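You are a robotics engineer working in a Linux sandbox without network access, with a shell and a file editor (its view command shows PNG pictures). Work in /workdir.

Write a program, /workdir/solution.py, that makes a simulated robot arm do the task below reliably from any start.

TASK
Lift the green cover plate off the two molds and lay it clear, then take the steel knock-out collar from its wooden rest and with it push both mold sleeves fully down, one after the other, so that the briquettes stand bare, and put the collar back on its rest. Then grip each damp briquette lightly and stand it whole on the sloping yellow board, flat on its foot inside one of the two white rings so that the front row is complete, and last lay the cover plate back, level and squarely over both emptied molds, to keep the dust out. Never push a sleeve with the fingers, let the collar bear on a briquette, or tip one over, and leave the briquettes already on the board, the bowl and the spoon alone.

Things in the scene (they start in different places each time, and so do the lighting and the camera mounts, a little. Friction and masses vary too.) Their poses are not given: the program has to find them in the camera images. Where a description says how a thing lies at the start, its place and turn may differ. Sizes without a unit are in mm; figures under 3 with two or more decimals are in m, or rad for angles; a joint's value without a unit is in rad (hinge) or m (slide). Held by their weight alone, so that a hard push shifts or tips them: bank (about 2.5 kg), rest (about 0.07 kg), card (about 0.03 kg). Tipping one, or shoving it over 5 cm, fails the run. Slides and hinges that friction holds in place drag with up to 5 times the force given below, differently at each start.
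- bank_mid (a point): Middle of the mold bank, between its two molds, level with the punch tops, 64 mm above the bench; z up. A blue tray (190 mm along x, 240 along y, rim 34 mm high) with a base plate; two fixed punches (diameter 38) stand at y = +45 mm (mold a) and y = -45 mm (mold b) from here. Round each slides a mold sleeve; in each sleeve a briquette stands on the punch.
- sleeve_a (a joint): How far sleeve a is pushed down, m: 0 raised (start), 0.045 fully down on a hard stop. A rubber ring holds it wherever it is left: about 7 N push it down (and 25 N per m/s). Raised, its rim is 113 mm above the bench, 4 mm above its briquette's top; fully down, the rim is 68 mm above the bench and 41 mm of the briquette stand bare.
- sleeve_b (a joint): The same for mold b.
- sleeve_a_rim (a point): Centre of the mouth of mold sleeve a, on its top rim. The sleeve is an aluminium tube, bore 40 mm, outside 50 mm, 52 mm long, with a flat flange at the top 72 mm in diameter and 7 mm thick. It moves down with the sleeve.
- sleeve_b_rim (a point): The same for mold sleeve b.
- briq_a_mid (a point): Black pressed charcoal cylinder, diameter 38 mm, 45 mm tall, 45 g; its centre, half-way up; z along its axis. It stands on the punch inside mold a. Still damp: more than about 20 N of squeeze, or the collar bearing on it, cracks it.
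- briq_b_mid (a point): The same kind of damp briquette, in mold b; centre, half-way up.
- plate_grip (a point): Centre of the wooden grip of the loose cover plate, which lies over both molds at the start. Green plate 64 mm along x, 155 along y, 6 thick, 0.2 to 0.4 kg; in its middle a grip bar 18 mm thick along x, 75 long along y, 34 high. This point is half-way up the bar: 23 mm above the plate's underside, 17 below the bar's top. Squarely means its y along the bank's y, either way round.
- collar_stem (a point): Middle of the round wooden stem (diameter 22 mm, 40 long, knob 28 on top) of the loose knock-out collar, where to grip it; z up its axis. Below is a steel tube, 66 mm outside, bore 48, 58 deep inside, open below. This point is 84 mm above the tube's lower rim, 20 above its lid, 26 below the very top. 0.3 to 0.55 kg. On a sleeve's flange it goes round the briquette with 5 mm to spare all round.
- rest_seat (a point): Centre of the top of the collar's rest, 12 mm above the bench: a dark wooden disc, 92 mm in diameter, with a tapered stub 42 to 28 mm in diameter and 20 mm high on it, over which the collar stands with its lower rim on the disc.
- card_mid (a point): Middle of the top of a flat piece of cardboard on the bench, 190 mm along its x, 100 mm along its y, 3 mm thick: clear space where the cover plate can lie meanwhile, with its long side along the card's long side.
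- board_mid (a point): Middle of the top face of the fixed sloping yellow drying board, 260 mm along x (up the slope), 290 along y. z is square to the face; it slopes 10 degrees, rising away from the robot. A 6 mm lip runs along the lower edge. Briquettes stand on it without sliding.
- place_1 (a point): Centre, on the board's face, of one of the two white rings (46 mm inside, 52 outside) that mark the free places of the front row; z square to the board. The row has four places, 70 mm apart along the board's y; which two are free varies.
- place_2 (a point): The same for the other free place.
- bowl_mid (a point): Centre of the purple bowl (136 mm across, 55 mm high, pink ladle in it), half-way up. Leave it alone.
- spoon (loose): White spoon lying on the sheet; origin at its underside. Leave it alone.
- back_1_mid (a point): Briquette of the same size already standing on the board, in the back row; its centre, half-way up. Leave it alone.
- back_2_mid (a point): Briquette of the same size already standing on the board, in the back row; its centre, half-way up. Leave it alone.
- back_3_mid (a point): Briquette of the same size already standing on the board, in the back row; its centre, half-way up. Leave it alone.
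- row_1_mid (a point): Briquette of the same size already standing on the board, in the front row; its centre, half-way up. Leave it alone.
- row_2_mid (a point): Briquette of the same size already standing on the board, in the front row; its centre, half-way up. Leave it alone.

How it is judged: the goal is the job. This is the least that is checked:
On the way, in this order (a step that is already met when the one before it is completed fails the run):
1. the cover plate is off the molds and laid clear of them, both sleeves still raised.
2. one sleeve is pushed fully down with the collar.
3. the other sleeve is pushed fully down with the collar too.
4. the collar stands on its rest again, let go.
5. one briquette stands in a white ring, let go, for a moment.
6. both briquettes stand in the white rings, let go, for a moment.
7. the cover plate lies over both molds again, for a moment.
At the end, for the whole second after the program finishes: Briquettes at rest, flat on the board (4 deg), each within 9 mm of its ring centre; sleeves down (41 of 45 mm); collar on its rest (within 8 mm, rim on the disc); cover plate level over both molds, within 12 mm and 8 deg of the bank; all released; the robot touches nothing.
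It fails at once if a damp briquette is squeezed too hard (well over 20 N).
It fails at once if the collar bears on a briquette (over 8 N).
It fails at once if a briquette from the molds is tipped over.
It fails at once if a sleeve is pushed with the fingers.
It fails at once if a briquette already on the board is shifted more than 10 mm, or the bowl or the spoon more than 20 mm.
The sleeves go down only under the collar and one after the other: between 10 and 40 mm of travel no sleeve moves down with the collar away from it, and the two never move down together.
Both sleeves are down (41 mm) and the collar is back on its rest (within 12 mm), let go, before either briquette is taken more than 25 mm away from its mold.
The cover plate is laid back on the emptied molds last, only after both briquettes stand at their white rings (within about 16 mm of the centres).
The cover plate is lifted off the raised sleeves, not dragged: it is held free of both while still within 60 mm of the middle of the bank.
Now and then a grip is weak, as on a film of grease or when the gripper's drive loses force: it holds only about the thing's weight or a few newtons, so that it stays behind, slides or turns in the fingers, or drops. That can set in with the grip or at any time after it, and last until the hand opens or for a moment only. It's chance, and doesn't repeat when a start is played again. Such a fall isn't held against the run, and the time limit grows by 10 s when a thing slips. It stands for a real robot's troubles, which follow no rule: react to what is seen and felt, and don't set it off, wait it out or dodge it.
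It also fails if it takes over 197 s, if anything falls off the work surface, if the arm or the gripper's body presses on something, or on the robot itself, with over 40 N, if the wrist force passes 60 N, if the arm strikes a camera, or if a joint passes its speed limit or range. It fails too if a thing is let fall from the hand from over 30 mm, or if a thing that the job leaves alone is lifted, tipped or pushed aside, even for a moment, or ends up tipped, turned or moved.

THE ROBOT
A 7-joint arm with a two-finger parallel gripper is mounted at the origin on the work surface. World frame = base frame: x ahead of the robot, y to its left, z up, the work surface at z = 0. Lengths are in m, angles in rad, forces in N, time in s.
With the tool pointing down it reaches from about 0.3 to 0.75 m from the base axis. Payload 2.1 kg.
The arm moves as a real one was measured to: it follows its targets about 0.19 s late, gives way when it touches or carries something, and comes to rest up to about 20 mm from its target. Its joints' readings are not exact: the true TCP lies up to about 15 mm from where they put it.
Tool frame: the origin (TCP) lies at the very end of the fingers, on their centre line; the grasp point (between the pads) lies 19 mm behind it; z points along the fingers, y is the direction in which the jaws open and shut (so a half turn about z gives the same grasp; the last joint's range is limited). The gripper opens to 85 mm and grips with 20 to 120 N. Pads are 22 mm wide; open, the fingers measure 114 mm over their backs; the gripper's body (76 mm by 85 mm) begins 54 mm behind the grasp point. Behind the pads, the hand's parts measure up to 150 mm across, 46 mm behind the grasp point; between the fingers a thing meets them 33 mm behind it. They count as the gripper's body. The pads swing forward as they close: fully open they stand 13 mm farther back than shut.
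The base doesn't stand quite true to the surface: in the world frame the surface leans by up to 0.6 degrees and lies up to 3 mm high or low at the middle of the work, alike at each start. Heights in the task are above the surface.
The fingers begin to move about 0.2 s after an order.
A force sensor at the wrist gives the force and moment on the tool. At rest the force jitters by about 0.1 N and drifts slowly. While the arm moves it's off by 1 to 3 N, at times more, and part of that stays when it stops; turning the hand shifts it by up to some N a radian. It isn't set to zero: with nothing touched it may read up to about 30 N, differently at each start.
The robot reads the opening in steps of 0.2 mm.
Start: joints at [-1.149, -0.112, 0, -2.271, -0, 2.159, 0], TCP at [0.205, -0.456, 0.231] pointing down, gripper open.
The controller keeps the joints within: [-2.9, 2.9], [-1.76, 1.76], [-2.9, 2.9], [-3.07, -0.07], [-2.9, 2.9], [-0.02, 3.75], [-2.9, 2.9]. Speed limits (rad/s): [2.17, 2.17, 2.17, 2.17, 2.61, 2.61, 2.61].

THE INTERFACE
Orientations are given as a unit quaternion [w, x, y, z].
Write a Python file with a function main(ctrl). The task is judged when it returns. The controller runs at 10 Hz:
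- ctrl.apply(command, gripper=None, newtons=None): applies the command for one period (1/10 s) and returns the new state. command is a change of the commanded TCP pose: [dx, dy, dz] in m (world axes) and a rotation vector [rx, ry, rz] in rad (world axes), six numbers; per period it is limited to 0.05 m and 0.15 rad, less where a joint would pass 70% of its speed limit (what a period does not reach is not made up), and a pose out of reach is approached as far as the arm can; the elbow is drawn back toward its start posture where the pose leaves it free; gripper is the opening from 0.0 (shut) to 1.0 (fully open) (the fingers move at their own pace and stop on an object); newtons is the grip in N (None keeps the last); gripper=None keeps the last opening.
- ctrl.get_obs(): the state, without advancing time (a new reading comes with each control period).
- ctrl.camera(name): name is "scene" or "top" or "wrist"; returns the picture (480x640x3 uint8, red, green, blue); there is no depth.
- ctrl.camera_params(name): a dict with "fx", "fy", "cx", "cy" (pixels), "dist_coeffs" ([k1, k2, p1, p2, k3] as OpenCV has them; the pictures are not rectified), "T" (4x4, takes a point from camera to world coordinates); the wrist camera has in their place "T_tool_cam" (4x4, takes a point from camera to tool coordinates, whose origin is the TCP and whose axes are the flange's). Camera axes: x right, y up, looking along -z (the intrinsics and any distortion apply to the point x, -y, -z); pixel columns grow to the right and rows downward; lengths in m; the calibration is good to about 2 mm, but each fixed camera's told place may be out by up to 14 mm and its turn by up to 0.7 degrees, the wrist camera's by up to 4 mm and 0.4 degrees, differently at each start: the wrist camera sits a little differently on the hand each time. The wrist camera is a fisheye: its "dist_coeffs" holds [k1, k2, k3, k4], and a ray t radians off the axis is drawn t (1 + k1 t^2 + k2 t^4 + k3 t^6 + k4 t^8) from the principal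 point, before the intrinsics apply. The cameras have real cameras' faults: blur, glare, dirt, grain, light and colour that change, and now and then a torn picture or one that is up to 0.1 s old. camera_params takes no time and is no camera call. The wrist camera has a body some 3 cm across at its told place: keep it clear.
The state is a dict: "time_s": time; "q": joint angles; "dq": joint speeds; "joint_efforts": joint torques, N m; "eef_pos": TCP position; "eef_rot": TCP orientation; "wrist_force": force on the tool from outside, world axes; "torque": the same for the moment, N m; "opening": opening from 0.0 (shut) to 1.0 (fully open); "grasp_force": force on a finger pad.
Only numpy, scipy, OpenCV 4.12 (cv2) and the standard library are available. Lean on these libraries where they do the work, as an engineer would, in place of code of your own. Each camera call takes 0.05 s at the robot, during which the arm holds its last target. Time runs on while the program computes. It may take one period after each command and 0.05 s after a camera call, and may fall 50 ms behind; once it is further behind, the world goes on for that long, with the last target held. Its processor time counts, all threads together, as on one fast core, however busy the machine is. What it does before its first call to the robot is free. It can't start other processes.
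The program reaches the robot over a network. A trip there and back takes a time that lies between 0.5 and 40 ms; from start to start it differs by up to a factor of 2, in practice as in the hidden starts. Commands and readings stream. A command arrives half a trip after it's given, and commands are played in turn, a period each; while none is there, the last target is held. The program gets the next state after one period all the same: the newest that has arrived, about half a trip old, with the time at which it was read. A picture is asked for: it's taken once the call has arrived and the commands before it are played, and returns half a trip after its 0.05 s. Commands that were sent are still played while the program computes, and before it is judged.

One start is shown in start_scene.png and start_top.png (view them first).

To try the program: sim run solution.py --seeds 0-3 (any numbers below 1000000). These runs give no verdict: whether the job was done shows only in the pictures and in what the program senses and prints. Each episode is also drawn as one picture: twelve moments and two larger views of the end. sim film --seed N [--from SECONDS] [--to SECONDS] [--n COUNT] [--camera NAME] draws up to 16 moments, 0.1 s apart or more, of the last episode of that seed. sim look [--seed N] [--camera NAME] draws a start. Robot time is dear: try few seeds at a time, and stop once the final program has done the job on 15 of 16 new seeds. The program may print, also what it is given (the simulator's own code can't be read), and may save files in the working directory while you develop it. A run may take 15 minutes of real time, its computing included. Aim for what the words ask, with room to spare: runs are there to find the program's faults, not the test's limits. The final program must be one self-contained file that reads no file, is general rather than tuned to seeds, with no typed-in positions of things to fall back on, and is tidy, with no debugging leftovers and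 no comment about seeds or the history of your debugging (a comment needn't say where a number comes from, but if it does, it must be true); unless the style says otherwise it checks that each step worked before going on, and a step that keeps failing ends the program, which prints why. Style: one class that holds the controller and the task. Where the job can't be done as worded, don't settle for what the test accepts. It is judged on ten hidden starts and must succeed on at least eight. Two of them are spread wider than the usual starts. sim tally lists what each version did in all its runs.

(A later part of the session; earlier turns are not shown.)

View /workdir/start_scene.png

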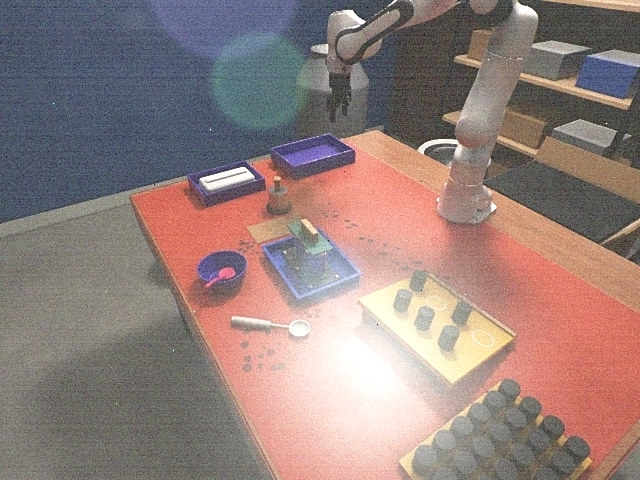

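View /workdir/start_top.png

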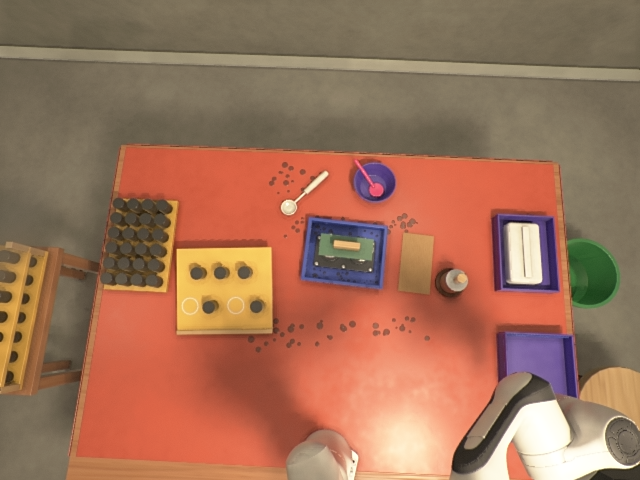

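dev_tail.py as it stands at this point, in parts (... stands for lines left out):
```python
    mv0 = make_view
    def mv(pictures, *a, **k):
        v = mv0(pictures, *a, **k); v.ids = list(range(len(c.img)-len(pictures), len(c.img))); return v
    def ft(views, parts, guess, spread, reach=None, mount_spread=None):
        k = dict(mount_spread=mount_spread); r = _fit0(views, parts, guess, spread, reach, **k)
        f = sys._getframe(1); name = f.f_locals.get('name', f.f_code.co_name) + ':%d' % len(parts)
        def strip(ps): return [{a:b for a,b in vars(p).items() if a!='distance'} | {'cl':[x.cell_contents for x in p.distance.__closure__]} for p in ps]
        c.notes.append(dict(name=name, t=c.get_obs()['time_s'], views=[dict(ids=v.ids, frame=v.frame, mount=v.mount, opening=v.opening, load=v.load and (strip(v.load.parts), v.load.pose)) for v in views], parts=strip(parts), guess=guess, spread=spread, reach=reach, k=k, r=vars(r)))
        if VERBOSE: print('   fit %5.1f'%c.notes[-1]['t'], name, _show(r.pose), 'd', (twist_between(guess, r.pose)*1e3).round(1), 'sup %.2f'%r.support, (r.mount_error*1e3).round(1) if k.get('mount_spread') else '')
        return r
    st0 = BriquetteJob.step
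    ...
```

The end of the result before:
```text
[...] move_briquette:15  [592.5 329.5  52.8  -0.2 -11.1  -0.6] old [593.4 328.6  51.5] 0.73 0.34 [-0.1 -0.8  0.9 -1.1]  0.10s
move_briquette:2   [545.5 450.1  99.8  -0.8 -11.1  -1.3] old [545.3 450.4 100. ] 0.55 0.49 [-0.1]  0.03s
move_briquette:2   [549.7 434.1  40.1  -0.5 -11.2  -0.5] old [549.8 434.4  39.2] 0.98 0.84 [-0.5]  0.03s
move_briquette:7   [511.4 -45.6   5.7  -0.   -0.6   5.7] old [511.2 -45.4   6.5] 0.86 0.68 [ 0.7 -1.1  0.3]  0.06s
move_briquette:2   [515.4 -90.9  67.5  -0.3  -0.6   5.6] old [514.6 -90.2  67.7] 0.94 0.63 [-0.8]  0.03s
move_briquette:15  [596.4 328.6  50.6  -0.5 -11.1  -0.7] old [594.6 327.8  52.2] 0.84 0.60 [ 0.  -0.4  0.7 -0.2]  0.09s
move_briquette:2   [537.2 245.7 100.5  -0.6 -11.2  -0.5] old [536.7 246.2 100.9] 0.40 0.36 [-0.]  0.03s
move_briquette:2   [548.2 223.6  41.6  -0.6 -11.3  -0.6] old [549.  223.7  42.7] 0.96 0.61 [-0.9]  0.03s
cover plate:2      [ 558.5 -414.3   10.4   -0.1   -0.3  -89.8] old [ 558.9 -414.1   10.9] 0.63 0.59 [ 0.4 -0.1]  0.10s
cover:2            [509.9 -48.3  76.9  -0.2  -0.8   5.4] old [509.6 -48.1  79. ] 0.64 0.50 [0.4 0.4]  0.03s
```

```bash
cd /workdir; python3 - <<'E'
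s=open('p2.py').read()
s=s.replace("""# The arm's springs and dry friction, which agree with its joint torques in small test moves.""","""# The arm's springs and dry friction, as its joint torques show them. Joints 1 and 3 keep sliding
# while the elbow drifts, so their friction is left alone.""")
s=s.replace("FRICTION = np.array([.8, .9, .65, .85, .72, .76, .44])","FRICTION = np.array([0, .9, 0, .85, .72, .76, .44])")
s=s.replace("BOARD = slab(","REST = [disc(.046, 0, DARK, -REST_HEIGHT)]\nBOARD = slab(")
s=s.replace("def briquette(x=0.0, y=0.0, foot=0.0, colour=DARK):","def briquette(x=0.0, y=0.0, foot=0.0):").replace("disc(BRIQUETTE_WIDTH / 2, top, colour,","disc(BRIQUETTE_WIDTH / 2, top, DARK,")
a=s.index('# ---------------------------------------------------------------- the job')
s=s[:a]+'''# ---------------------------------------------------------------- the job

TRIES = 4
# Uncertainty of a pose: x, y, z, two tilts and yaw. A search's reach: sideways, in height, in yaw.
ROUGH, WIDE = np.array([.02, .02, .012, .012, .012, .1]), (.03, .015, .05)
CLOSE = np.array([.003, .003, .003, .005, .005, .015])
STANDING = np.array([.015, .015, .006, .003, .003, 0])
CLEAR = .135                      # the underside of a carried thing passes everything at this height
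ACROSS = np.pi / 2                # the hand's yaw for jaws that close along a thing's x
PLATE_GRASP, COLLAR_GRASP, BRIQUETTE_GRASP = .014, LID_HEIGHT + .001, .014    # fingertips above the foot
PUSH_LIMIT = 46.0


def hand_over(frame, height, yaw=0.0, x=0.0):
    """Tool pose pointing down at a thing, turned by `yaw` and set off along its own x."""
    return frame @ at(z=height, yaw=yaw) @ at(x=x) @ DOWN


def gap(first, second):
    """Distance between two poses, seen from above."""
    return np.linalg.norm(first[:2, 3] - second[:2, 3])


def require(condition, trouble):
    if not condition:
        raise RuntimeError(trouble)


class BriquetteJob:
    """Holds the controller and does the task."""

    def __init__(self, ctrl):
        self.ctrl = ctrl
        self.lens = {name: ctrl.camera_params(name) for name in ("top", "wrist")}
        self.mount = np.array(self.lens["wrist"]["T_tool_cam"])
        self.state = ctrl.get_obs()
        self.path = deque([self.tool] * 3, maxlen=3)    # the latest goals; the arm is at the oldest
        self.allowance = np.zeros(6)                    # command's offset for friction and load
        self.elbow_drift = np.zeros(7)
        self.load = None                                # the thing in the hand
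        self.fell_at = None                             # where a thing left the fingers
        self.bank = self.card = self.plate = self.collar = self.rest = self.board = None
        self.surveyed_plate = None
        self.briquettes = {}                            # by mold, once out of it
        self.free, self.pushed = [], []

    def say(self, text):
        print(f"{self.state['time_s']:6.1f} s  {text}")

    # ------------------------------------------------------------ sensing

    @property
    def tool(self):
        turn = Rotation.from_quat(self.state["eef_rot"], scalar_first=True).as_rotvec()
        return pose(self.state["eef_pos"], turn)

    @property
    def opening(self):
        return self.state["opening"] * FULL_OPENING

    @property
    def upward_force(self):
        return self.state["wrist_force"][2]

    def look(self):
        """A wrist view from where the arm stands."""
        self.wait(1)
        pictures = [self.ctrl.camera("wrist") for _ in range(3)]
        self.state = self.ctrl.get_obs()
        return make_view(pictures, self.lens["wrist"], self.mount, self.tool, self.opening, self.load)

    def locate(self, name, parts, guess, spread, reach, stands):
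        """Measure a thing with the wrist camera, from further stands while it is not clearly seen."""
        views, best = [], None
        for stand in stands:
            self.travel(stand, within=.004)
            views.append(self.look())
            for chosen in ([views[-1:], views] if len(views) > 1 else [views]):
                found = fit(chosen, parts, guess, spread, reach)
                best = found if best is None or found.support > best.support else best
            if best.support > .5:
                break
        require(best.support > .33, f"the wrist camera does not show the {name}")
        return best.pose

    def ground(self, frame):
        """The pose in which a thing would stand on what lies under the given pose."""
        on_board, on_bank = ((inv(base) @ frame)[:2, 3] for base in (self.board, self.bank))
        if BOARD.distance(on_board) < 0:
            base = self.board @ at(*on_board)
        else:
            base = self.bank @ at(*on_bank, .008 * (TRAY.distance(on_bank) < 0))
        return base @ at(yaw=yaw_of(frame) - yaw_of(base))

    def find_fallen(self, name, parts, earlier, others=(), turn=0.0):
        """Look for a thing that left the fingers: where it was taken, and round where it fell."""
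        below = self.ground(self.fell_at)
        self.open_to(FULL_OPENING, wait=False)
        views = []
        for yaw in (.6, -.6):
            self.travel(hand_over(at(*below[:2, 3]), .2, yaw, .04), within=.004)
            views.append(self.look())
        spots = [at(x, y) @ below for x, y in product((-.06, 0, .06), repeat=2)]
        guesses = [earlier, self.bank @ at(z=RIM_DOWN)] + [self.ground(spot) for spot in spots]
        spread = ROUGH * (1, 1, 1, 8, 8, 2) if turn else STANDING
        found = [fit(views, parts, guess, spread, (.033, .008, turn)) for guess in guesses]
        found = [each for each in found if all(gap(each.pose, other) > .03 for other in others)]
        best = max(found, key=lambda each: each.support, default=None)
        require(best and best.support > .5, f"the {name} is not to be seen upright after its fall")
        self.fell_at = None
        return best.pose

    # ------------------------------------------------------------ moving

    def step(self, goal, gain=.2, pressing=False):
        """One period along a path. The command allows for the arm's friction and its load, and
        takes up what error remains; when `pressing`, the arm is left to act as a spring in z."""
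        tool, speeds = self.tool, self.state["dq"]
        jacobian, give = arm_model(self.state["q"])
        to_joints = np.linalg.pinv(jacobian)
        self.elbow_drift += .4 * (speeds - to_joints @ jacobian @ speeds - self.elbow_drift)
        ahead, late = twist_between(tool, goal), twist_between(tool, self.path[0])
        sag = give @ jacobian[2]
        allowance = sag * (self.load.weight if self.load else 0.0)
        if pressing:
            allowance += (sag / sag[2] - np.eye(6)[2]) * min(late[2], 0)
            ahead[2], late[2] = np.clip(ahead[2], -.005, .005), 0
        sliding = np.clip((to_joints @ ahead + .3 * self.elbow_drift) / FRICTION_RAMP, -1, 1)
        allowance += give @ (.8 * FRICTION * sliding)
        command = twist_between(self.path[-1], goal) + allowance - self.allowance + gain * late
        self.allowance = allowance
        self.path.append(goal)
        self.state = self.ctrl.apply(command)
        if self.load and not pressing:
            self.check_load()

    def check_load(self):
        load = self.load
        if self.state["grasp_force"] > .02 and self.opening > load.width - .007:
            load.missed, load.last_felt = 0, self.tool @ load.pose
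            return
        load.missed += 1
        if load.missed > 2:
            self.load, self.fell_at = None, load.last_felt
            raise RuntimeError(f"the {load.name} slipped from the fingers")

    def wait(self, periods, **gripper):
        for _ in range(periods):
            self.state = self.ctrl.apply(np.zeros(6), **gripper)

    def move(self, goal, speed=.28, within=None):
        """Move smoothly to a pose; with `within`, stay on until that close to it."""
        start = self.path[-1]
        twist = twist_between(start, goal)
        distance, angle = np.linalg.norm(twist[:3]), np.linalg.norm(twist[3:])
        count = int(max(distance / speed, angle / .9, np.sqrt(distance) * 2) / PERIOD) + 1
        for share in np.arange(1, count + 1) / count:
            self.step(moved(start, twist * share ** 2 * (3 - 2 * share)), gain=.2 if speed < .1 else .08)
        if within:
            self.settle(within)

    def settle(self, within):
        """Hold the goal until the TCP stays within a distance of it. Returns whether it does."""
        good = 0
        for _ in range(25):
            self.step(self.path[-1])
            error = twist_between(self.tool, self.path[-1])
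            near = np.linalg.norm(error[:3]) < within and np.linalg.norm(error[3:]) < .004 + 5 * within
            good = good + 1 if near else 0
            if good == 2:
                return True
        return False

    def travel(self, goal, within=None):
        """Go to a pose, passing over everything unless it is close by."""
        here = self.path[-1]
        height = CLEAR + (self.load.pose[2, 3] if self.load else .01)
        if gap(here, goal) > .06:
            if here[2, 3] < height - .002:
                self.move(raised(here, height - here[2, 3]))
            if goal[2, 3] < height - .002:
                self.move(raised(goal, height - goal[2, 3]))
        self.move(goal, within=within)

    def touch(self, depth, force=3.0, speed=.014):
        """Advance along the fingers until something is felt. Returns whether it was."""
        start = self.path[-1]
        readings = [self.upward_force] * 2
        for travelled in np.arange(speed * PERIOD, depth, speed * PERIOD):
            self.step(start @ at(z=travelled), gain=.15)
            readings.append(self.upward_force)
            rise = readings[-2:] - np.median(readings[-14:-2])
            if rise.min() > force or rise[1] > 2.5 * force:
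                reached = (inv(start) @ self.tool)[2, 3]
                for _ in range(2):
                    self.step(start @ at(z=reached), gain=0)
                return True
        return False

    def lower(self, goal, onto, force=2.5, speed=.014):
        """Come down, by feel, on what should be met at `goal`. Returns how much too high it was met."""
        def remaining():
            return (inv(self.path[-1]) @ goal)[2, 3]

        self.touch(remaining() - .005, 3.5, .035)
        require(self.touch(remaining() + .022, force, speed), f"{onto} was not felt")
        return remaining()

    # ------------------------------------------------------------ gripping

    def open_to(self, width, wait=True):
        self.wait(1, gripper=width / FULL_OPENING)
        for _ in range(10 * wait):
            if abs(self.opening - width) < .002:
                break
            self.wait(1)

    def grip(self, name, parts, frame, width, weight, newtons=None):
        """Close gently on a thing: with the given force, or else with a pinch of under 20 N."""
        for order in np.arange(self.opening - .005, width + .002, -.005):
            self.wait(1, gripper=order / FULL_OPENING, newtons=newtons or 20)
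        if newtons:
            for order in (width + .002, width, width - .004, 0, 0, 0):
                self.wait(1, gripper=order / FULL_OPENING, newtons=newtons)
        else:
            for order in np.arange(width + .001, width - .004, -.00025):
                self.wait(1, gripper=order / FULL_OPENING, newtons=20)
                if self.state["grasp_force"] > 2.5:
                    break
            self.wait(2)
        require(abs(self.opening - width) < .005 and self.state["grasp_force"] > .02,
                f"the fingers did not close on the {name}")
        self.load = SimpleNamespace(name=name, parts=parts, pose=inv(self.tool) @ frame, width=width,
                                    weight=weight, missed=0, last_felt=frame)

    def release(self, width):
        """Let what is underneath take the held thing's weight, and open. Returns where it stands."""
        frame, self.load = self.tool @ self.load.pose, None
        self.step(self.path[-1], gain=0)
        self.open_to(width)
        return frame

    # ------------------------------------------------------------ finding the things

    def survey(self):
        """Find everything roughly from above."""
        pictures = [self.ctrl.camera("top") for _ in range(3)]
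        view = make_view(pictures, self.lens["top"], np.array(self.lens["top"]["T"]), np.eye(4))
        red, green, blue = np.moveaxis(view.picture / (view.picture.sum(axis=2, keepdims=True) + 30), 2, 0)
        allowed = (distance_from(at()) > .25) & (distance_from(at()) < .85)

        def find(name, image, height, part, yaws, where):
            image = plan(view, image, height)
            frame, score = best_cell([contrast(image, part, yaw) for yaw in yaws], yaws, where)
            require(score > .3, f"the top camera does not show the {name}")
            return frame

        yaws = np.radians(np.arange(-81, 91, 9))
        greenness = np.maximum(green - np.maximum(red, blue), -.02)
        plate = find("cover plate", greenness, RIM_UP, PLATE[0], yaws, allowed)
        bank = find("bank", blue - red, TRAY.top, TRAY, [yaw_of(plate)], distance_from(plate) < .04)
        allowed &= distance_from(bank) > .14
        board = find("board", green - blue, BOARD_HEIGHT, BOARD, yaws[np.abs(yaws) < .75], allowed)
        allowed &= distance_from(board) > .18
        card = find("card", green - blue, 0, CARD[0], yaws, allowed)
        score = (contrast(plan(view, green - red, REST_HEIGHT + LID_HEIGHT), COLLAR[0], border=.012)
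                 + contrast(plan(view, red - blue, REST_HEIGHT + COLLAR[1].top), COLLAR[1], border=.01)
                 + contrast(plan(view, -np.log(view.picture[..., 0] + 10) / 3, REST_HEIGHT), REST[0], border=.012))
        self.collar = raised(best_cell([score], [0], allowed)[0], REST_HEIGHT)

        flat = (.01, .01, 0, 0, 0, .1)
        self.bank = fit([view], [TRAY], bank, flat).pose
        self.plate = self.surveyed_plate = fit([view], PLATE, raised(plate, RIM_UP), flat).pose
        self.card = fit([view], CARD, card, flat).pose
        self.board = fit([view], [BOARD], raised(board, BOARD_HEIGHT) @ SLOPE, flat).pose
        brightness = []
        for y in PLACES:
            axis = transform(self.board, np.linspace((FRONT_ROW, y, .03), (FRONT_ROW, y, BRIQUETTE_HEIGHT), 5))
            brightness.append(sample(view.picture, project(view, axis)[None])[..., :2].mean())
        self.free = [PLACES[index] for index in sorted(np.argsort(brightness)[2:])]

    def align_survey(self):
        """Shift the survey by the top camera's error, as the wrist camera finds it at the plate."""
        self.measure_plate(WIDE)
        shift = at(*(self.plate - self.surveyed_plate)[:3, 3])
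        self.bank, self.card, self.collar, self.board = (
            shift @ frame for frame in (self.bank, self.card, self.collar, self.board))

    def calibrate(self):
        """Measure the molds, and with them the wrist camera's mount, by turning the hand over them."""
        self.open_to(FULL_OPENING, wait=False)
        views = []
        for yaw in (1.15, -1.15):
            self.travel(hand_over(self.bank, .18, yaw), within=.003)
            views.append(self.look())
        found = fit(views, bank_outline(), self.bank, ROUGH, WIDE, (.003, .003, .002, .004, .004, .004))
        require(found.support > .45, "the wrist camera does not show the uncovered molds")
        self.bank, self.mount = found.pose, moved(self.mount, found.mount_error)

    def measure_board(self):
        self.open_to(FULL_OPENING, wait=False)
        middle = self.board @ inv(SLOPE) @ at(-.03)
        stands = [hand_over(middle, .15, yaw, x) for yaw, x in ((ACROSS, .05), (0, .03), (ACROSS, -.03))]
        self.board = self.locate("board", board_outline(self.free), self.board, ROUGH, WIDE, stands)

    # ------------------------------------------------------------ the cover plate

    def measure_plate(self, reach):
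        self.open_to(.07, wait=False)
        stands = [hand_over(self.plate, .095, yaw, x) for yaw, x in ((-ACROSS, .035), (0, .03), (-ACROSS, .09))]
        self.plate = self.locate("cover plate", PLATE, self.plate, ROUGH, reach, stands)

    def take_plate(self, measured):
        if self.fell_at is not None:
            self.plate = self.find_fallen("cover plate", PLATE, self.plate, turn=.25)
            if self.plate[1, 1] < self.plate[0, 1] * -1 and self.plate[0, 0] < 0:
                self.plate = self.plate @ at(yaw=np.pi)
        if not measured:
            self.measure_plate((.045, .008, .2))
        self.open_to(.044, wait=False)
        grasp = hand_over(self.plate, PLATE_GRASP, -ACROSS)
        self.travel(grasp @ at(z=-.04), within=.004)
        self.move(grasp, speed=.06, within=.002)
        self.grip("cover plate", PLATE, self.plate, .018, 3.0, newtons=70)
        self.move(raised(grasp, .015), speed=.04)

    def lay_plate(self, target):
        goal = hand_over(target, PLATE_GRASP, -ACROSS)
        self.travel(raised(goal, .032), within=.002)
        self.lower(goal, "what the cover plate is to lie on")
        self.plate = self.release(.036)
        self.move(raised(self.path[-1], .04))

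    def uncover(self):
        if not self.load:
            self.take_plate(measured=self.tries == 0)
        away = -np.sign((inv(self.card) @ self.collar)[1, 3]) * .008
        self.lay_plate(self.card @ at(y=away, z=.003, yaw=ACROSS))

    def cover(self):
        target = self.bank @ at(z=RIM_DOWN)
        if not self.load:
            self.take_plate(measured=False)
        self.lay_plate(target)
        self.measure_plate((.02, .008, .1))
        error = twist_between(target, self.plate)
        self.say(f"plate error {error * 1e3}")
        require(np.linalg.norm(error[:2]) < .008 and abs(error[2]) < .01 and np.linalg.norm(error[3:]) < .08,
                "the cover plate does not lie squarely")

    # ------------------------------------------------------------ the collar

    def upright(self, frame):
        """A pose at the same place, with the bank's axes."""
        return at(*(frame - self.bank)[:3, 3]) @ self.bank

    def measure_collar(self):
        self.open_to(.07, wait=False)
        guess = self.upright(self.collar)
        stands = [hand_over(guess, .145, yaw, x) for yaw, x in ((0, .05), (0, 0), (-.9, .03))]
        self.collar = self.locate("collar", COLLAR, guess, STANDING, (.03, .008, 0), stands)

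    def take_collar(self):
        if self.fell_at is not None:
            self.collar = self.find_fallen("collar", COLLAR, self.collar)
        self.measure_collar()
        self.open_to(.042, wait=False)
        self.move(hand_over(self.collar, .123), within=.002)
        too_high = self.lower(hand_over(self.collar, LID_HEIGHT), "the collar's lid")
        require(too_high < .015, "the fingers came down on the collar's knob")
        self.move(self.path[-1] @ at(z=-.003), within=.001)
        self.collar = raised(self.collar, self.tool[2, 3] - COLLAR_GRASP - self.collar[2, 3])
        if self.rest is None:
            self.rest = self.collar
        self.grip("collar", COLLAR, self.collar, .022, 4.2, newtons=90)
        self.load.pose[1, 3] = 0
        self.move(raised(self.path[-1], .025), speed=.04)

    def aim_collar(self, y):
        """Bring the collar squarely over a mold, as seen from that very place."""
        for _ in range(3):
            self.travel(hand_over(self.bank @ at(y=y), RIM_UP + COLLAR_GRASP + .012), within=.0015)
            view = self.look()
            bank = fit([view], bank_outline(self.pushed), self.bank, CLOSE, (.006, 0, 0))
            shift, self.bank = gap(bank.pose, self.bank), bank.pose if bank.support > .45 else self.bank
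            if bank.support > .45 and shift < .004:
                break
        else:
            raise RuntimeError("the wrist camera does not show the molds steadily")
        view.load = None
        held = fit([view], COLLAR[:1], view.frame @ self.load.pose, (.004, .004, 0, 0, 0, 0))
        off_centre = (inv(view.frame) @ held.pose)[0, 3]
        self.say(f"off centre {off_centre * 1e3:.1f} / {self.load.pose[0, 3] * 1e3:.1f}")
        slid = held.support > .5 and abs(off_centre - self.load.pose[0, 3]) > .0025
        x = off_centre if slid else self.load.pose[0, 3]
        self.move(hand_over(self.bank @ at(-x, y), RIM_UP + COLLAR_GRASP + .009))
        require(self.settle(.001), "the arm does not settle over the mold")

    def push_sleeve(self, y):
        if not self.load:
            self.take_collar()
        self.aim_collar(y)
        above, unloaded = self.path[-1], self.upward_force
        require(self.touch(.07), "the sleeve's flange was not felt")
        start, depths = self.path[-1], []
        for ordered in np.arange(0, .17, .003):
            self.step(start @ at(z=ordered), gain=.15, pressing=True)
            depths.append((inv(start) @ self.tool)[2, 3])
            stopped = len(depths) > 4 and depths[-1] - depths[-4] < .001
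            low = (inv(self.bank) @ self.tool)[2, 3] < RIM_DOWN + COLLAR_GRASP + .008
            if self.upward_force - unloaded > PUSH_LIMIT or stopped and low:
                break
        self.say(f"pushed {depths[-1]:.4f} {self.upward_force - unloaded:.1f} from {(inv(self.bank) @ start)[:3, 3]}")
        for ordered in np.linspace(ordered, depths[-1], 8):
            self.step(start @ at(z=ordered), gain=.1, pressing=True)
        self.move(start @ at(z=depths[-1] - .004), speed=.02, within=.0015)
        self.probe()
        self.move(above, speed=.035)
        require(low and (depths[-1] > STROKE - .002 or self.tries and stopped), "the sleeve did not go fully down")
        self.pushed.append(y)

    def probe(self):
        pass

    def return_collar(self):
        if not self.load:
            self.take_collar()
        self.travel(hand_over(self.rest, COLLAR_GRASP + .035, 0, .07), within=.003)
        rest = fit([self.look()], REST, self.rest, (.005, .005, .002, 0, 0, 0), (.015, 0, 0))
        if rest.support > .6:
            self.rest = at(*(rest.pose - self.rest)[:2, 3]) @ self.rest
        goal = self.rest @ inv(self.load.pose)
        self.move(raised(goal, .03), within=.0015)
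        too_high = self.lower(goal, "the collar's rest")
        self.say(f"rest {too_high:.4f}")
        require(too_high < .007, "the collar did not go down over its rest's stub")
        self.collar = self.release(.026)
        for width in (.045, .056):
            # The fingertips go down to the lid first, or the knob stays hooked on a pad.
            self.touch(.008, 2.0)
            self.open_to(width)
            self.move(raised(self.path[-1], .002), within=.002)
            before = self.upward_force
            self.move(raised(self.path[-1], .006), speed=.03, within=.002)
            if self.upward_force > before - 2.5:
                break
        self.move(raised(goal, .06), speed=.09)
        self.measure_collar()
        require(gap(self.collar, self.rest) < .007, "the collar does not stand on its rest")

    # ------------------------------------------------------------ the briquettes

    def standing_briquettes(self):
        taken = [at(FRONT_ROW, y) for y in PLACES if y not in self.free] + [at(BACK_ROW, y) for y in BACK_PLACES]
        return [self.board @ spot for spot in taken]

    def take_briquette(self, y):
        self.open_to(.056, wait=False)
        in_mold = y not in self.briquettes
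        frame = self.briquettes.get(y, self.bank @ at(y=y, z=PUNCH_TOP))
        if self.fell_at is not None:
            waiting = [self.bank @ at(y=other) for other in MOLDS if other not in self.briquettes]
            frame = self.find_fallen("briquette", briquette(), frame, self.standing_briquettes() + waiting)
            self.open_to(.056, wait=False)
        stands = [hand_over(frame, .08, ACROSS, x) for x in (.04, -.01, .09)]
        if in_mold:
            outline = bank_outline(self.pushed, self.briquettes)
            self.bank = self.locate("molds", outline, self.bank, 2 * CLOSE, (.009, 0, 0), stands)
            frame = self.bank @ at(y=y, z=PUNCH_TOP)
        else:
            frame = self.locate("briquette", briquette(), frame, STANDING * (1, 1, .3, 1, 1, 1), (.012, 0, 0), stands)
        grasp = hand_over(frame, BRIQUETTE_GRASP, ACROSS)
        self.travel(grasp @ at(z=-.043), within=.003)
        self.move(grasp, speed=.05, within=.001)
        self.grip("briquette", briquette(), frame, BRIQUETTE_WIDTH, .45)
        self.load.pose[1, 3] = 0
        self.briquettes[y] = frame
        self.move(raised(grasp, .01), speed=.025)

    def stand_briquette(self, y, place):
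        if not self.load:
            self.take_briquette(y)
        spot = at(FRONT_ROW, place)
        self.travel(hand_over(self.board @ spot, .075, ACROSS, .02), within=.004)
        board = fit([self.look()], board_outline(self.free), self.board, CLOSE, (.006, 0, 0))
        if board.support > .45:
            self.board = board.pose
        goal = hand_over(self.board @ spot, BRIQUETTE_GRASP, ACROSS, -self.load.pose[0, 3])
        self.move(goal @ at(z=-.035), within=.0015)
        too_high = self.lower(goal, "the board", 1.8, .009)
        self.say(f"board {too_high:.4f} gf {self.state['grasp_force']:.1f}")
        self.release(.056)
        self.briquettes[y] = self.board @ spot
        self.move(self.path[-1] @ at(z=-.045), speed=.07)
        stands = [hand_over(self.board @ spot, .1, ACROSS, x) for x in (.05, 0)]
        self.briquettes[y] = self.locate("briquette", briquette(), self.board @ spot,
                                         (.006, .006, .002, 0, 0, 0), (.015, 0, 0), stands)
        miss = np.linalg.norm((inv(self.board @ spot) @ self.briquettes[y])[:2, 3])
        require(miss < .005, f"the briquette stands {miss * 1000:.0f} mm from the middle of its ring")
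        self.free.remove(place)

    # ------------------------------------------------------------ the whole job

    def attempt(self, name, action, *arguments):
        """Do a step; after a failure get the hand clear, and try again."""
        for self.tries in range(TRIES):
            try:
                if self.tries and name != "survey":
                    self.back_off()
                action(*arguments)
            except RuntimeError as trouble:
                self.say(f"{name}: {trouble}")
            else:
                self.say(f"{name}: done")
                return
        raise RuntimeError(f"'{name}' failed {TRIES} times")

    def back_off(self):
        if not self.load:
            self.open_to(max(self.opening, .056))
        self.move(self.path[-1] @ at(z=-.05), speed=.08)

    def run(self):
        self.attempt("survey", self.survey)
        self.attempt("measure the cover plate", self.align_survey)
        self.attempt("lay the cover plate aside", self.uncover)
        self.attempt("measure the molds", self.calibrate)
        for name, y in zip("ab", MOLDS):
            self.attempt(f"push sleeve {name}", self.push_sleeve, y)
        self.attempt("return the collar", self.return_collar)
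        self.attempt("measure the board", self.measure_board)
        for name, y, place in zip("ab", MOLDS, self.free[::-1]):
            self.attempt(f"stand briquette {name} on the board", self.stand_briquette, y, place)
        self.attempt("lay the cover plate back", self.cover)


def main(ctrl):
    try:
        BriquetteJob(ctrl).run()
    except RuntimeError as trouble:
        print(f"Stopped: {trouble}")
'''
s=s.replace("""            if self.plate[1, 1] < self.plate[0, 1] * -1 and self.plate[0, 0] < 0:
                self.plate = self.plate @ at(yaw=np.pi)
""","")
open('p2.py','w').write(s)
s=open('dev_tail.py').read()
s=s.replace("reach=None, mount_spread=None):","reach=None, mount_spread=np.zeros(6)):").replace("if k.get('mount_spread') else","if np.any(mount_spread) else")
open('dev_tail.py','w').write(s)
E
cat > x3.py <<'E'
def _probe(self):
    base=self.path[-1];out=[]
    for ax in (0,1):
      for sg in (1,-1):
        d=np.zeros(3);d[ax]=sg;self.settle(.001);self.wait(1);f0=self.state['wrist_force'];w=base[:3,:3]@d
        for t in np.arange(0,.011,.0005):
            self.step(base@at(*(d*t)),gain=.15)
            if -(self.state['wrist_force']-f0)@w>1.6:break
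        out.append((inv(base)@self.tool)[ax,3]*1e3);self.move(base,speed=.02)
    print('PROBE',np.round(out,1),'centre %.1f %.1f'%((out[0]+out[1])/2,(out[2]+out[3])/2));self.settle(.001)
BriquetteJob.probe=_probe
E
bash mk.sh; cat solution.py x3.py rec.py dev_tail.py > e6.py; time sim run e6.py --seeds 0,10,11,13
```

```text
seed 0: ran (167.17 s, 4.19 s of it while the program computed)
  peaks (forces smoothed over 0.04 s; joint_speed as a share of its limit): {'wrist_N': 16.62, 'joint_speed': 0.68}
  printed:
       fit   1.5 survey:1 [ 573.5 -167.6    0.     0.     0.   -12.7] d [ -0.5   0.4   0.    0.    0.  -64.2] sup 0.99 
       fit   1.5 survey:2 [ 572.8 -167.9  113.     0.     0.   -12.5] d [  4.8   0.1   0.    0.    0.  -61.8] sup 0.89 
       fit   1.5 survey:1 [ 491.7 -381.8    0.     0.     0.    -9.6] d [  1.7   2.2   0.    0.    0.  -11.3] sup 0.95 
       fit   1.5 survey:1 [460. 238.  50.   0. -10.   7.] d [ -6.   -2.    0.   -0.   -0.  -34.7] sup 0.98 
       0.0 s  survey: done
       fit   4.5 cover plate:2 [ 573.8 -177.6  123.4   -0.1   -0.   -13.5] d [  1.   -9.7  10.4  -1.7  -0.4 -16.3] sup 0.37 
       fit   7.1 cover plate:2 [ 573.7 -174.5  120.6   -0.5    0.2  -13.3] d [  1.   -6.6   7.6  -8.3   5.6 -13.8] sup 0.77 
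       fit   7.1 cover plate:2 [ 572.9 -176.5  123.6   -0.2   -0.1  -13.1] d [ 0.1 -8.6 10.6 -4.6 -1.2 -9.6] sup 0.46 
       7.0 s  measure the cover plate: done
      19.4 s  lay the cover plate aside: done
       fit  25.6 calibrate:7 [ 572.8 -176.3    5.1   -0.3   -0.6  -13.3] d [ -1.7  -2.1  -2.5  -7.1  -9.6 -10.4] sup 0.71 [-2.3  1.4 -0.1  1.2  0.6  0.2]
      25.4 s  measure the molds: done
       fit  28.2 collar:4 [ 311.7 -306.6   24.1   -0.3   -0.6  -13.3] d [ 0.8 -5.9  4.4 -0.   0.   0. ] sup 0.60 
       fit  38.9 aim_collar:7 [ 571.4 -177.1    4.7   -1.    -0.3  -13.3] d [ -1.4  -0.8  -0.4 -11.4   9.2   0. ] sup 0.95 
       fit  38.9 aim_collar:1 [ 583.8 -131.8  129.2   -0.3   -0.7  -13.5] d [0.9 0.2 0.  0.  0.  0. ] sup 0.86 
      38.9 s  off centre 0.4 / -0.4
      44.9 s  pushed 0.0461 19.2 from [0.0004 0.045  0.1805]
    PROBE [ 8.5 -8.6  4.4 -8. ] centre -0.1 -1.8
      63.3 s  push sleeve a: done
       fit  65.5 aim_collar:8 [ 571.  -178.5    5.    -1.4    0.   -13.4] d [-0.3 -1.5  0.3 -6.1  6.3 -1.6] sup 0.80 
       fit  65.5 aim_collar:1 [ 561.6 -216.6  129.9   -0.9   -0.1  -13.1] d [1.  0.3 0.  0.  0.  0. ] sup 0.86 
      65.3 s  off centre 0.5 / -0.4
      71.2 s  pushed 0.0460 18.6 from [ 0.0004 -0.045   0.1782]
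    PROBE [ 8.4 -8.5  4.5 -8.4] centre -0.0 -1.9
      90.2 s  push sleeve b: done
       fit  92.9 return_collar:1 [ 314.1 -311.6   14.2   -0.3   -0.6  -13.3] d [ 2.3 -5.1 -0.1  0.   0.   0. ] sup 0.59 
      96.5 s  rest 0.0013
       fit 100.7 collar:4 [ 312.6 -308.4   22.9   -1.5    0.   -13.4] d [-0.2 -0.8  7.3 -0.  -0.  -0. ] sup 0.59 
     100.7 s  return the collar: done
       fit 103.9 board:15 [462.6 235.9  52.1   0.9 -11.    6.3] d [  1.7   4.5  -5.6  16.8 -15.   -9. ] sup 0.66 
     103.8 s  measure the board: done
       fit 106.7 molds:9 [ 572.3 -173.5    4.8   -0.7   -0.5  -13.6] d [  1.3   5.   -0.1  10.6 -10.9  -3.6] sup 0.79 
       fit 114.3 stand_briquette:15 [461.2 237.5  51.8   0.8 -11.4   6.4] d [-1.4  1.6 -0.3 -0.8 -7.4  1. ] sup 0.68 
     117.9 s  board -0.0016 gf 16.8
       fit 120.2 briquette:2 [413.7 263.9  43.    0.8 -11.4   6.4] d [ 0.3 -3.4 -0.3  0.   0.   0. ] sup 0.36 
       fit 121.4 briquette:2 [411.6 256.4  42.9   0.8 -11.4   6.4] d [ -1.8 -10.9  -0.5   0.    0.    0. ] sup 0.23 
       fit 121.4 briquette:2 [413.2 264.2  43.    0.8 -11.4   6.4] d [-0.2 -3.1 -0.3  0.   0.   0. ] sup 0.25 
     121.3 s  stand briquette a on the board: done
       fit 124.7 molds:7 [ 573.7 -174.7    6.9   -0.5   -0.9  -13.6] d [ 1.3 -1.1  2.1  2.5 -7.7  0.2] sup 0.79 
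       fit 132.7 stand_briquette:15 [462.6 235.9  54.1   0.7 -11.4   6.2] d [ 1.3 -1.6  2.3 -0.7 -0.1 -4.5] sup 0.55 
     136.1 s  board 0.0007 gf 15.9
       fit 138.5 briquette:2 [430.2 124.4  43.2   0.7 -11.4   6.2] d [-0.1 -2.4 -0.7  0.   0.   0. ] sup 0.44 
       fit 139.7 briquette:2 [429.8 116.2  43.5   0.7 -11.4   6.2] d [ -0.4 -10.6  -0.4   0.    0.    0. ] sup 0.29 
       fit 139.7 briquette:2 [428.6 124.5  43.3   0.7 -11.4   6.2] d [-1.7 -2.2 -0.6  0.   0.   0. ] sup 0.34 
     139.6 s  stand briquette b on the board: done
       fit 143.6 cover plate:2 [ 485.7 -418.5   12.     0.2   -0.3   81.1] d [ -5.4 -21.2   1.7   7.9   3.1  13.1] sup 0.41 
       fit 146.1 cover plate:2 [ 489.5 -420.7    4.6   -0.1    0.2   81. ] d [ -1.6 -23.4  -5.7  -0.5   0.4  11.8] sup 0.32 
       fit 146.3 cover plate:2 [ 486.1 -419.1   10.4   -0.    -0.1   81.2] d [ -5.  -21.8   0.    4.7   0.4  16. ] sup 0.36 
       fit 149.9 cover plate:2 [ 487.2 -419.1   10.8   -0.1   -0.1   81. ] d [ -3.8 -21.8   0.5   4.6  -1.4  11.6] sup 0.49 
       fit 150.2 cover plate:2 [ 486.6 -419.2    8.8    0.    -0.2   81.1] d [ -4.5 -21.9  -1.5   5.5   1.6  14.3] sup 0.43 
       fit 163.1 cover plate:2 [ 575.  -172.    85.3   -0.5   -1.1  -13.2] d [ 1.   2.1  9.   1.4 -3.7  4. ] sup 0.42 
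       fit 165.7 cover plate:2 [ 572.9 -174.2   77.9   -0.9   -0.5  -13.4] d [-1.1 -0.1  1.6 -1.7  7.7  0.5] sup 0.76 
       fit 165.8 cover plate:2 [ 573.3 -174.5   76.6   -1.    -0.9  -13.4] d [-0.6 -0.4  0.2 -5.2  1.7 -0.1] sup 0.54 
     165.6 s  plate error [ 0.0715 -0.3456  2.9966 -5.0198  7.4273  2.6188]
     165.6 s  lay the cover plate back: done
    TAG 0.3537_0.0039
seed 10: ran (155.4 s, 3.62 s of it while the program computed)
  peaks (forces smoothed over 0.04 s; joint_speed as a share of its limit): {'wrist_N': 17.24, 'joint_speed': 0.67}
  printed:
       fit   1.7 survey:1 [ 643.8 -111.5    0.     0.     0.    -9.1] d [ 3.8  2.5  0.   0.   0.  -1.3] sup 0.99 
       fit   1.7 survey:2 [ 642.4 -113.1  113.     0.     0.    -9.4] d [ 2.4 -5.1  0.   0.   0.  -6.2] sup 0.92 
       fit   1.7 survey:1 [ 613.1 -312.5    0.     0.     0.    -0.8] d [ -2.9   5.5   0.    0.    0.  143.3] sup 0.95 
       fit   1.8 survey:1 [639.4 307.2  50.    0.  -10.    1.1] d [-12.6  -4.8   0.    0.    0.   19.8] sup 0.99 
       0.0 s  survey: done
       fit   5.0 cover plate:2 [ 648.7 -127.9  116.3   -0.1   -0.7  -10.5] d [  6.2 -14.9   3.3  -4.4 -11.7 -19.7] sup 0.83 
       4.9 s  measure the cover plate: done
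      15.8 s  lay the cover plate aside: done
       fit  21.9 calibrate:7 [ 652.6 -126.5    1.2   -0.5   -0.7  -10.2] d [  2.5  -0.2  -2.1 -10.8 -10.5 -19.7] sup 0.99 [-3.  -2.  -0.1  3.1  1.8 -0.2]
      21.6 s  measure the molds: done
       fit  24.5 collar:4 [ 449.  -339.    15.6   -0.5   -0.7  -10.2] d [ 0.8 -6.2  0.3 -0.3  0.6 -0. ] sup 0.85 
       fit  36.1 aim_collar:7 [ 652.9 -126.9    1.7   -0.6   -0.8  -10.2] d [ 0.3 -0.3  0.5 -1.8 -2.3 -0.1] sup 0.98 
       fit  36.1 aim_collar:1 [658.7 -80.8 125.4  -0.5  -0.5 -10.2] d [0.1 0.3 0.  0.  0.  0. ] sup 0.87 
      36.1 s  off centre -0.8 / -0.8
      41.2 s  pushed 0.0458 19.1 from [0.0008 0.045  0.1823]
    PROBE [ 8.2 -9.   5.1 -7.9] centre -0.4 -1.4
      62.4 s  push sleeve a: done
       fit  65.3 aim_collar:8 [ 653.1 -127.7    2.6   -0.6   -0.8  -10.1] d [ 0.2 -0.8  0.9 -0.9  0.7  2.2] sup 0.92 
       fit  65.3 aim_collar:1 [ 641.9 -168.6  126.9   -0.6   -0.6  -10.1] d [0.3 0.7 0.  0.  0.  0. ] sup 0.77 
      65.2 s  off centre -0.6 / -0.8
      70.2 s  pushed 0.0458 18.4 from [ 0.0008 -0.045   0.18  ]
    PROBE [ 8.  -8.9  4.7 -7.6] centre -0.4 -1.5
      89.2 s  push sleeve b: done
       fit  92.0 return_collar:1 [ 453.  -341.8   14.9   -0.5   -0.7  -10.2] d [ 4.  -2.7 -0.4  0.   0.   0. ] sup 0.58 
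      96.2 s  rest 0.0000
       fit 101.2 collar:4 [ 450.9 -340.2   15.2   -0.7   -0.8  -10.1] d [ 0.2 -0.2 -0.3  0.   0.7 -0. ] sup 0.85 
     101.1 s  return the collar: done
       fit 105.3 board:15 [654.1 299.   48.9   0.1 -10.5   0.1] d [  8.5   6.7  -4.4   1.6  -8.3 -17. ] sup 0.90 
     104.9 s  measure the board: done
       fit 108.0 molds:9 [ 652.  -124.2    1.5   -0.8   -0.8  -10.2] d [-1.1  3.5 -1.  -1.8  1.  -1.8] sup 0.95 
       fit 115.5 stand_briquette:15 [654.1 301.   49.7   0.2 -10.9   0.3] d [-0.   2.   0.7  1.2 -6.9  3.3] sup 0.87 
     119.3 s  board -0.0006 gf 17.7
       fit 121.8 briquette:2 [610.2 335.6  40.2   0.2 -10.9   0.3] d [ 0.6 -0.2 -1.   0.   0.   0. ] sup 0.86 
     121.6 s  stand briquette a on the board: done
       fit 125.2 molds:7 [ 652.6 -125.     1.7   -0.6   -0.9  -10.2] d [ 0.6 -0.9  0.1  1.8 -2.5 -0.1] sup 0.99 
       fit 132.6 stand_briquette:15 [655.4 300.4  49.2   0.1 -10.9   0.5] d [ 1.4 -0.6 -0.4 -0.6  0.1  2.6] sup 0.92 
     136.0 s  board 0.0000 gf 11.8
       fit 138.3 briquette:2 [612.6 194.3  39.1   0.1 -10.9   0.5] d [ 0.4 -0.8 -1.4  0.   0.   0. ] sup 0.92 
     138.3 s  stand briquette b on the board: done
       fit 142.3 cover plate:2 [ 609.4 -298.1    5.7    0.1   -0.2   87. ] d [ -8.9  21.3  -0.3   5.1  -0.5 -38.6] sup 0.82 
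       fit 154.0 cover plate:2 [ 652.4 -122.2   78.5   -0.4   -0.6  -10.7] d [-0.5  1.6  7.1  0.8  6.5 -9.7] sup 0.77 
     154.0 s  plate error [ 0.7939  1.9032  8.867   5.4573  3.8278 -8.2742]
     154.0 s  lay the cover plate back: done
    TAG 0.3443_-0.0075
seed 11: ran (156.23 s, 3.46 s of it while the program computed)
  peaks (forces smoothed over 0.04 s; joint_speed as a share of its limit): {'wrist_N': 20.27, 'joint_speed': 0.68}
  printed:
       fit   1.5 survey:1 [ 394.4 -183.8    0.     0.     0.   -11.7] d [  0.4  -3.8   0.    0.    0.  -47.3] sup 0.98 
       fit   1.5 survey:2 [ 395.1 -185.1  113.     0.     0.   -11.7] d [  1.1   0.9   0.    0.    0.  -46.3] sup 0.87 
       fit   1.5 survey:1 [ 580.5 -398.8    0.     0.     0.    10.7] d [-5.5  3.2  0.   0.   0.  30.1] sup 0.95 
       fit   1.5 survey:1 [599.7 330.5  50.    0.  -10.    4.8] d [-10.3   0.5   0.    0.    0.  -73.2] sup 0.99 
       0.0 s  survey: done
       fit   4.0 cover plate:2 [ 412.1 -197.5  115.4    0.3   -0.4  -13.1] d [ 17.  -12.4   2.4   2.8  -8.  -25.7] sup 0.84 
       3.9 s  measure the cover plate: done
      15.6 s  lay the cover plate aside: done
       fit  22.5 calibrate:7 [ 412.2 -193.3    0.9   -0.1   -0.7  -13.3] d [  0.8   2.8  -1.5  -3.5 -10.9 -27.9] sup 0.98 [-4.1  0.3 -0.  -4.6 -1.   0.1]
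      22.1 s  measure the molds: done
       fit  25.0 collar:4 [ 361.2 -413.4   17.9   -0.1   -0.6  -13.3] d [-7.8 -5.   3.5 -0.4  0.5  0. ] sup 0.79 
       fit  36.8 aim_collar:7 [ 411.9 -192.     1.3   -0.    -0.7  -13.3] d [-0.2  1.3  0.4  0.3 -1.1 -0.6] sup 0.98 
       fit  36.8 aim_collar:1 [ 422.  -149.   125.4    0.    -0.7  -13.1] d [0.3 0.1 0.  0.  0.  0. ] sup 0.94 
      36.6 s  off centre 0.1 / -0.1
      41.5 s  pushed 0.0458 22.3 from [0.0001 0.045  0.1809]
    PROBE [ 8.7 -8.7  4.9 -6.6] centre 0.0 -0.8
      59.8 s  push sleeve a: done
       fit  61.9 aim_collar:8 [ 411.9 -193.9    1.7   -0.1   -0.6  -13.3] d [ 0.  -1.9  0.4  0.1  2.3  0.3] sup 0.88 
       fit  61.9 aim_collar:1 [ 401.7 -234.   125.6    0.    -0.5  -13.1] d [0.9 0.  0.  0.  0.  0. ] sup 0.93 
      61.8 s  off centre 0.8 / -0.1
      66.6 s  pushed 0.0456 20.6 from [ 0.0001 -0.045   0.1799]
    PROBE [ 8.7 -8.6  4.5 -7.5] centre 0.0 -1.5
      85.8 s  push sleeve b: done
       fit  89.0 return_collar:1 [ 364.9 -411.8   15.    -0.1   -0.6  -13.3] d [3.7 1.6 0.  0.  0.  0. ] sup 0.42 
      93.2 s  rest 0.0002
       fit  98.5 collar:4 [ 364.  -414.    17.8   -0.1   -0.6  -13.3] d [-0.   0.5  2.7 -0.4  0.6  0. ] sup 0.82 
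      98.5 s  return the collar: done
       fit 102.7 board:15 [626.3 325.   50.3  -0.1 -10.5   3.4] d [  9.6   7.   -2.1  -1.3  -9.2 -25.6] sup 0.95 
     102.6 s  measure the board: done
       fit 105.8 molds:9 [ 411.5 -191.7    0.6   -0.5   -0.5  -13.4] d [-0.4  2.2 -1.1 -6.9  2.9 -1.9] sup 0.90 
       fit 114.2 stand_briquette:15 [624.2 327.5  50.8   0.1 -10.8   3.3] d [-2.1  2.5  0.4  3.8 -4.5 -0. ] sup 0.87 
     117.5 s  board -0.0002 gf 17.3
       fit 120.1 briquette:2 [574.5 430.7  41.1   0.1 -10.8   3.3] d [ 0.5  1.  -1.4  0.   0.   0. ] sup 0.96 
     120.1 s  stand briquette a on the board: done
       fit 123.9 molds:7 [ 411.8 -193.5    0.8   -0.2   -0.7  -13.1] d [ 0.2 -1.8  0.2  4.4 -3.8  6. ] sup 0.93 
       fit 132.3 stand_briquette:15 [626.7 327.   49.7   0.1 -10.7   3.3] d [ 2.5 -0.5 -1.  -0.6  0.8 -0.8] sup 0.89 
     135.9 s  board 0.0007 gf 17.1
       fit 138.2 briquette:2 [584.3 289.9  40.1   0.1 -10.7   3.3] d [-0.2  0.4 -1.2  0.   0.   0. ] sup 0.95 
     138.1 s  stand briquette b on the board: done
       fit 142.8 cover plate:2 [ 588.  -440.2    8.4    0.2   -0.   103.4] d [ -9.8 -21.2   1.8   1.8  -0.3  50.5] sup 0.74 
       fit 154.8 cover plate:2 [ 410.6 -195.8   71.    -0.3   -0.9  -13.5] d [-1.5 -2.6 -1.4 -3.  -0.9 -4.2] sup 0.77 
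     154.7 s  plate error [-0.4558 -2.6778  2.1505 -2.6533 -3.0126 -7.377 ]
     154.7 s  lay the cover plate back: done
    TAG 0.3544_0.0053
seed 13: ran (153.32 s, 3.52 s of it while the program computed)
  peaks (forces smoothed over 0.04 s; joint_speed as a share of its limit): {'wrist_N': 17.07, 'joint_speed': 0.66}
  printed:
       fit   1.3 survey:1 [662.6 -24.4   0.    0.    0.   -6.2] d [ 4.6 -0.4  0.   0.   0.  48.3] sup 0.99 
       fit   1.3 survey:2 [660.6 -25.7 113.    0.    0.   -6.7] d [ 2.6 -1.7  0.   0.   0.  40.5] sup 0.81 
       fit   1.3 survey:1 [ 626.9 -339.4    0.     0.     0.    -6.4] d [-1.1  2.6  0.   0.   0.  45.9] sup 0.91 
       fit   1.3 survey:1 [605.8 313.1  50.    0.  -10.    1.4] d [-10.2   1.1   0.    0.    0.   23.9] sup 0.97 
       0.0 s  survey: done
       fit   4.8 cover plate:2 [653.1 -44.3 120.1  -0.2  -0.7  -7.7] d [ -7.6 -18.6   7.1  -5.6 -11.7 -17.8] sup 0.89 
       4.8 s  measure the cover plate: done
      15.4 s  lay the cover plate aside: done
       fit  22.3 calibrate:7 [651.7 -44.1   6.1  -0.4  -0.6  -7.6] d [ -3.3  -1.1  -1.   -8.9  -8.7 -24.1] sup 0.97 [-0.9  1.5 -0.  -3.   3.6  0.2]
      21.9 s  measure the molds: done
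       fit  24.8 collar:4 [ 436.7 -238.6   17.3   -0.4   -0.5   -7.6] d [ 2.3 -3.9 -1.8  0.   0.2  0. ] sup 0.96 
       fit  36.1 aim_collar:7 [651.5 -43.9   6.6  -0.6  -0.7  -7.5] d [-0.2  0.2  0.6 -2.1 -2.   1.4] sup 0.98 
       fit  36.1 aim_collar:1 [657.5   1.9 130.2  -0.5  -0.5  -7.6] d [0.8 0.2 0.  0.  0.  0. ] sup 0.88 
      35.9 s  off centre 0.4 / -0.4
      41.7 s  pushed 0.0458 19.8 from [0.0004 0.045  0.1789]
    PROBE [ 8.  -8.6  5.2 -6.9] centre -0.3 -0.9
      60.5 s  push sleeve a: done
       fit  63.5 aim_collar:8 [652.3 -45.1   7.4  -0.6  -0.6  -7.2] d [ 0.7 -1.2  0.8 -0.3  0.8  6. ] sup 0.85 
       fit  63.5 aim_collar:1 [644.6 -87.  131.6  -0.6  -0.5  -7.4] d [1.  0.1 0.  0.  0.  0. ] sup 0.83 
      63.4 s  off centre 0.5 / -0.4
      69.9 s  pushed 0.0458 18.9 from [ 0.0004 -0.045   0.1767]
    PROBE [ 7.9 -8.7  5.7 -7.3] centre -0.4 -0.8
      88.5 s  push sleeve b: done
       fit  91.7 return_collar:1 [ 437.  -241.7   15.4   -0.4   -0.5   -7.6] d [ 0.2 -3.1  0.6  0.   0.   0. ] sup 0.43 
      95.6 s  rest 0.0013
       fit 102.0 collar:4 [ 438.4 -239.9   16.6   -0.6   -0.6   -7.2] d [ 0.2 -0.1  0.3  0.4  0.5 -0. ] sup 0.95 
     101.8 s  return the collar: done
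       fit 105.5 board:15 [600.3 295.8  52.5   0.1 -10.7  -0.1] d [  2.1   1.3  -4.6   1.6 -13.1 -25.4] sup 0.87 
     105.3 s  measure the board: done
       fit 107.6 molds:9 [650.7 -41.6   6.   -0.2  -0.8  -7.4] d [-1.5  3.4 -1.4  5.8 -3.  -4.4] sup 0.86 
       fit 114.5 stand_briquette:15 [600.4 298.   52.6   0.2 -10.9   0.1] d [ 0.   2.3  0.1  2.  -3.   3.3] sup 0.88 
     118.2 s  board -0.0003 gf 16.4
       fit 120.5 briquette:2 [556.2 263.3  42.5   0.2 -10.9   0.1] d [-0.1  0.4 -1.4  0.   0.   0. ] sup 0.88 
     120.5 s  stand briquette a on the board: done
       fit 122.7 molds:7 [651.7 -41.1   7.6  -0.1  -0.5  -7.3] d [1.  0.5 1.6 3.  3.8 2.4] sup 0.91 
       fit 130.0 stand_briquette:15 [601.4 297.4  52.3   0.2 -10.9   0. ] d [ 1.  -0.6 -0.3 -0.5 -0.3 -0.4] sup 0.90 
     133.4 s  board 0.0009 gf 15.9
       fit 135.7 briquette:2 [556.5 190.7  42.4   0.2 -10.9   0. ] d [-0.9 -1.7 -1.   0.   0.   0. ] sup 0.89 
     135.7 s  stand briquette b on the board: done
       fit 139.8 cover plate:2 [ 616.9 -387.     8.9    0.2    0.6   82.1] d [ -0.9 -21.2  -0.5  -8.2   2.9 -26.4] sup 0.80 
       fit 151.9 cover plate:2 [652.  -41.   79.5  -0.2  -0.6  -7.4] d [ 0.1 -1.   4.7 -6.8  0.9 -1.4] sup 0.77 
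     151.8 s  plate error [ 0.9221 -0.0969  3.9207 -1.8698 -1.0019 -1.0867]
     151.8 s  lay the cover plate back: done
    TAG 0.3714_0.0176
seed 0 drawn, picture: /workdir/pics/film_34_0.png
seed 10 drawn, picture: /workdir/pics/film_34_10.png
seed 11 drawn, picture: /workdir/pics/film_34_11.png
seed 13 drawn, picture: /workdir/pics/film_34_13.png
4 run

real	5m1.879s
user	0m0.041s
sys	0m0.014s
```

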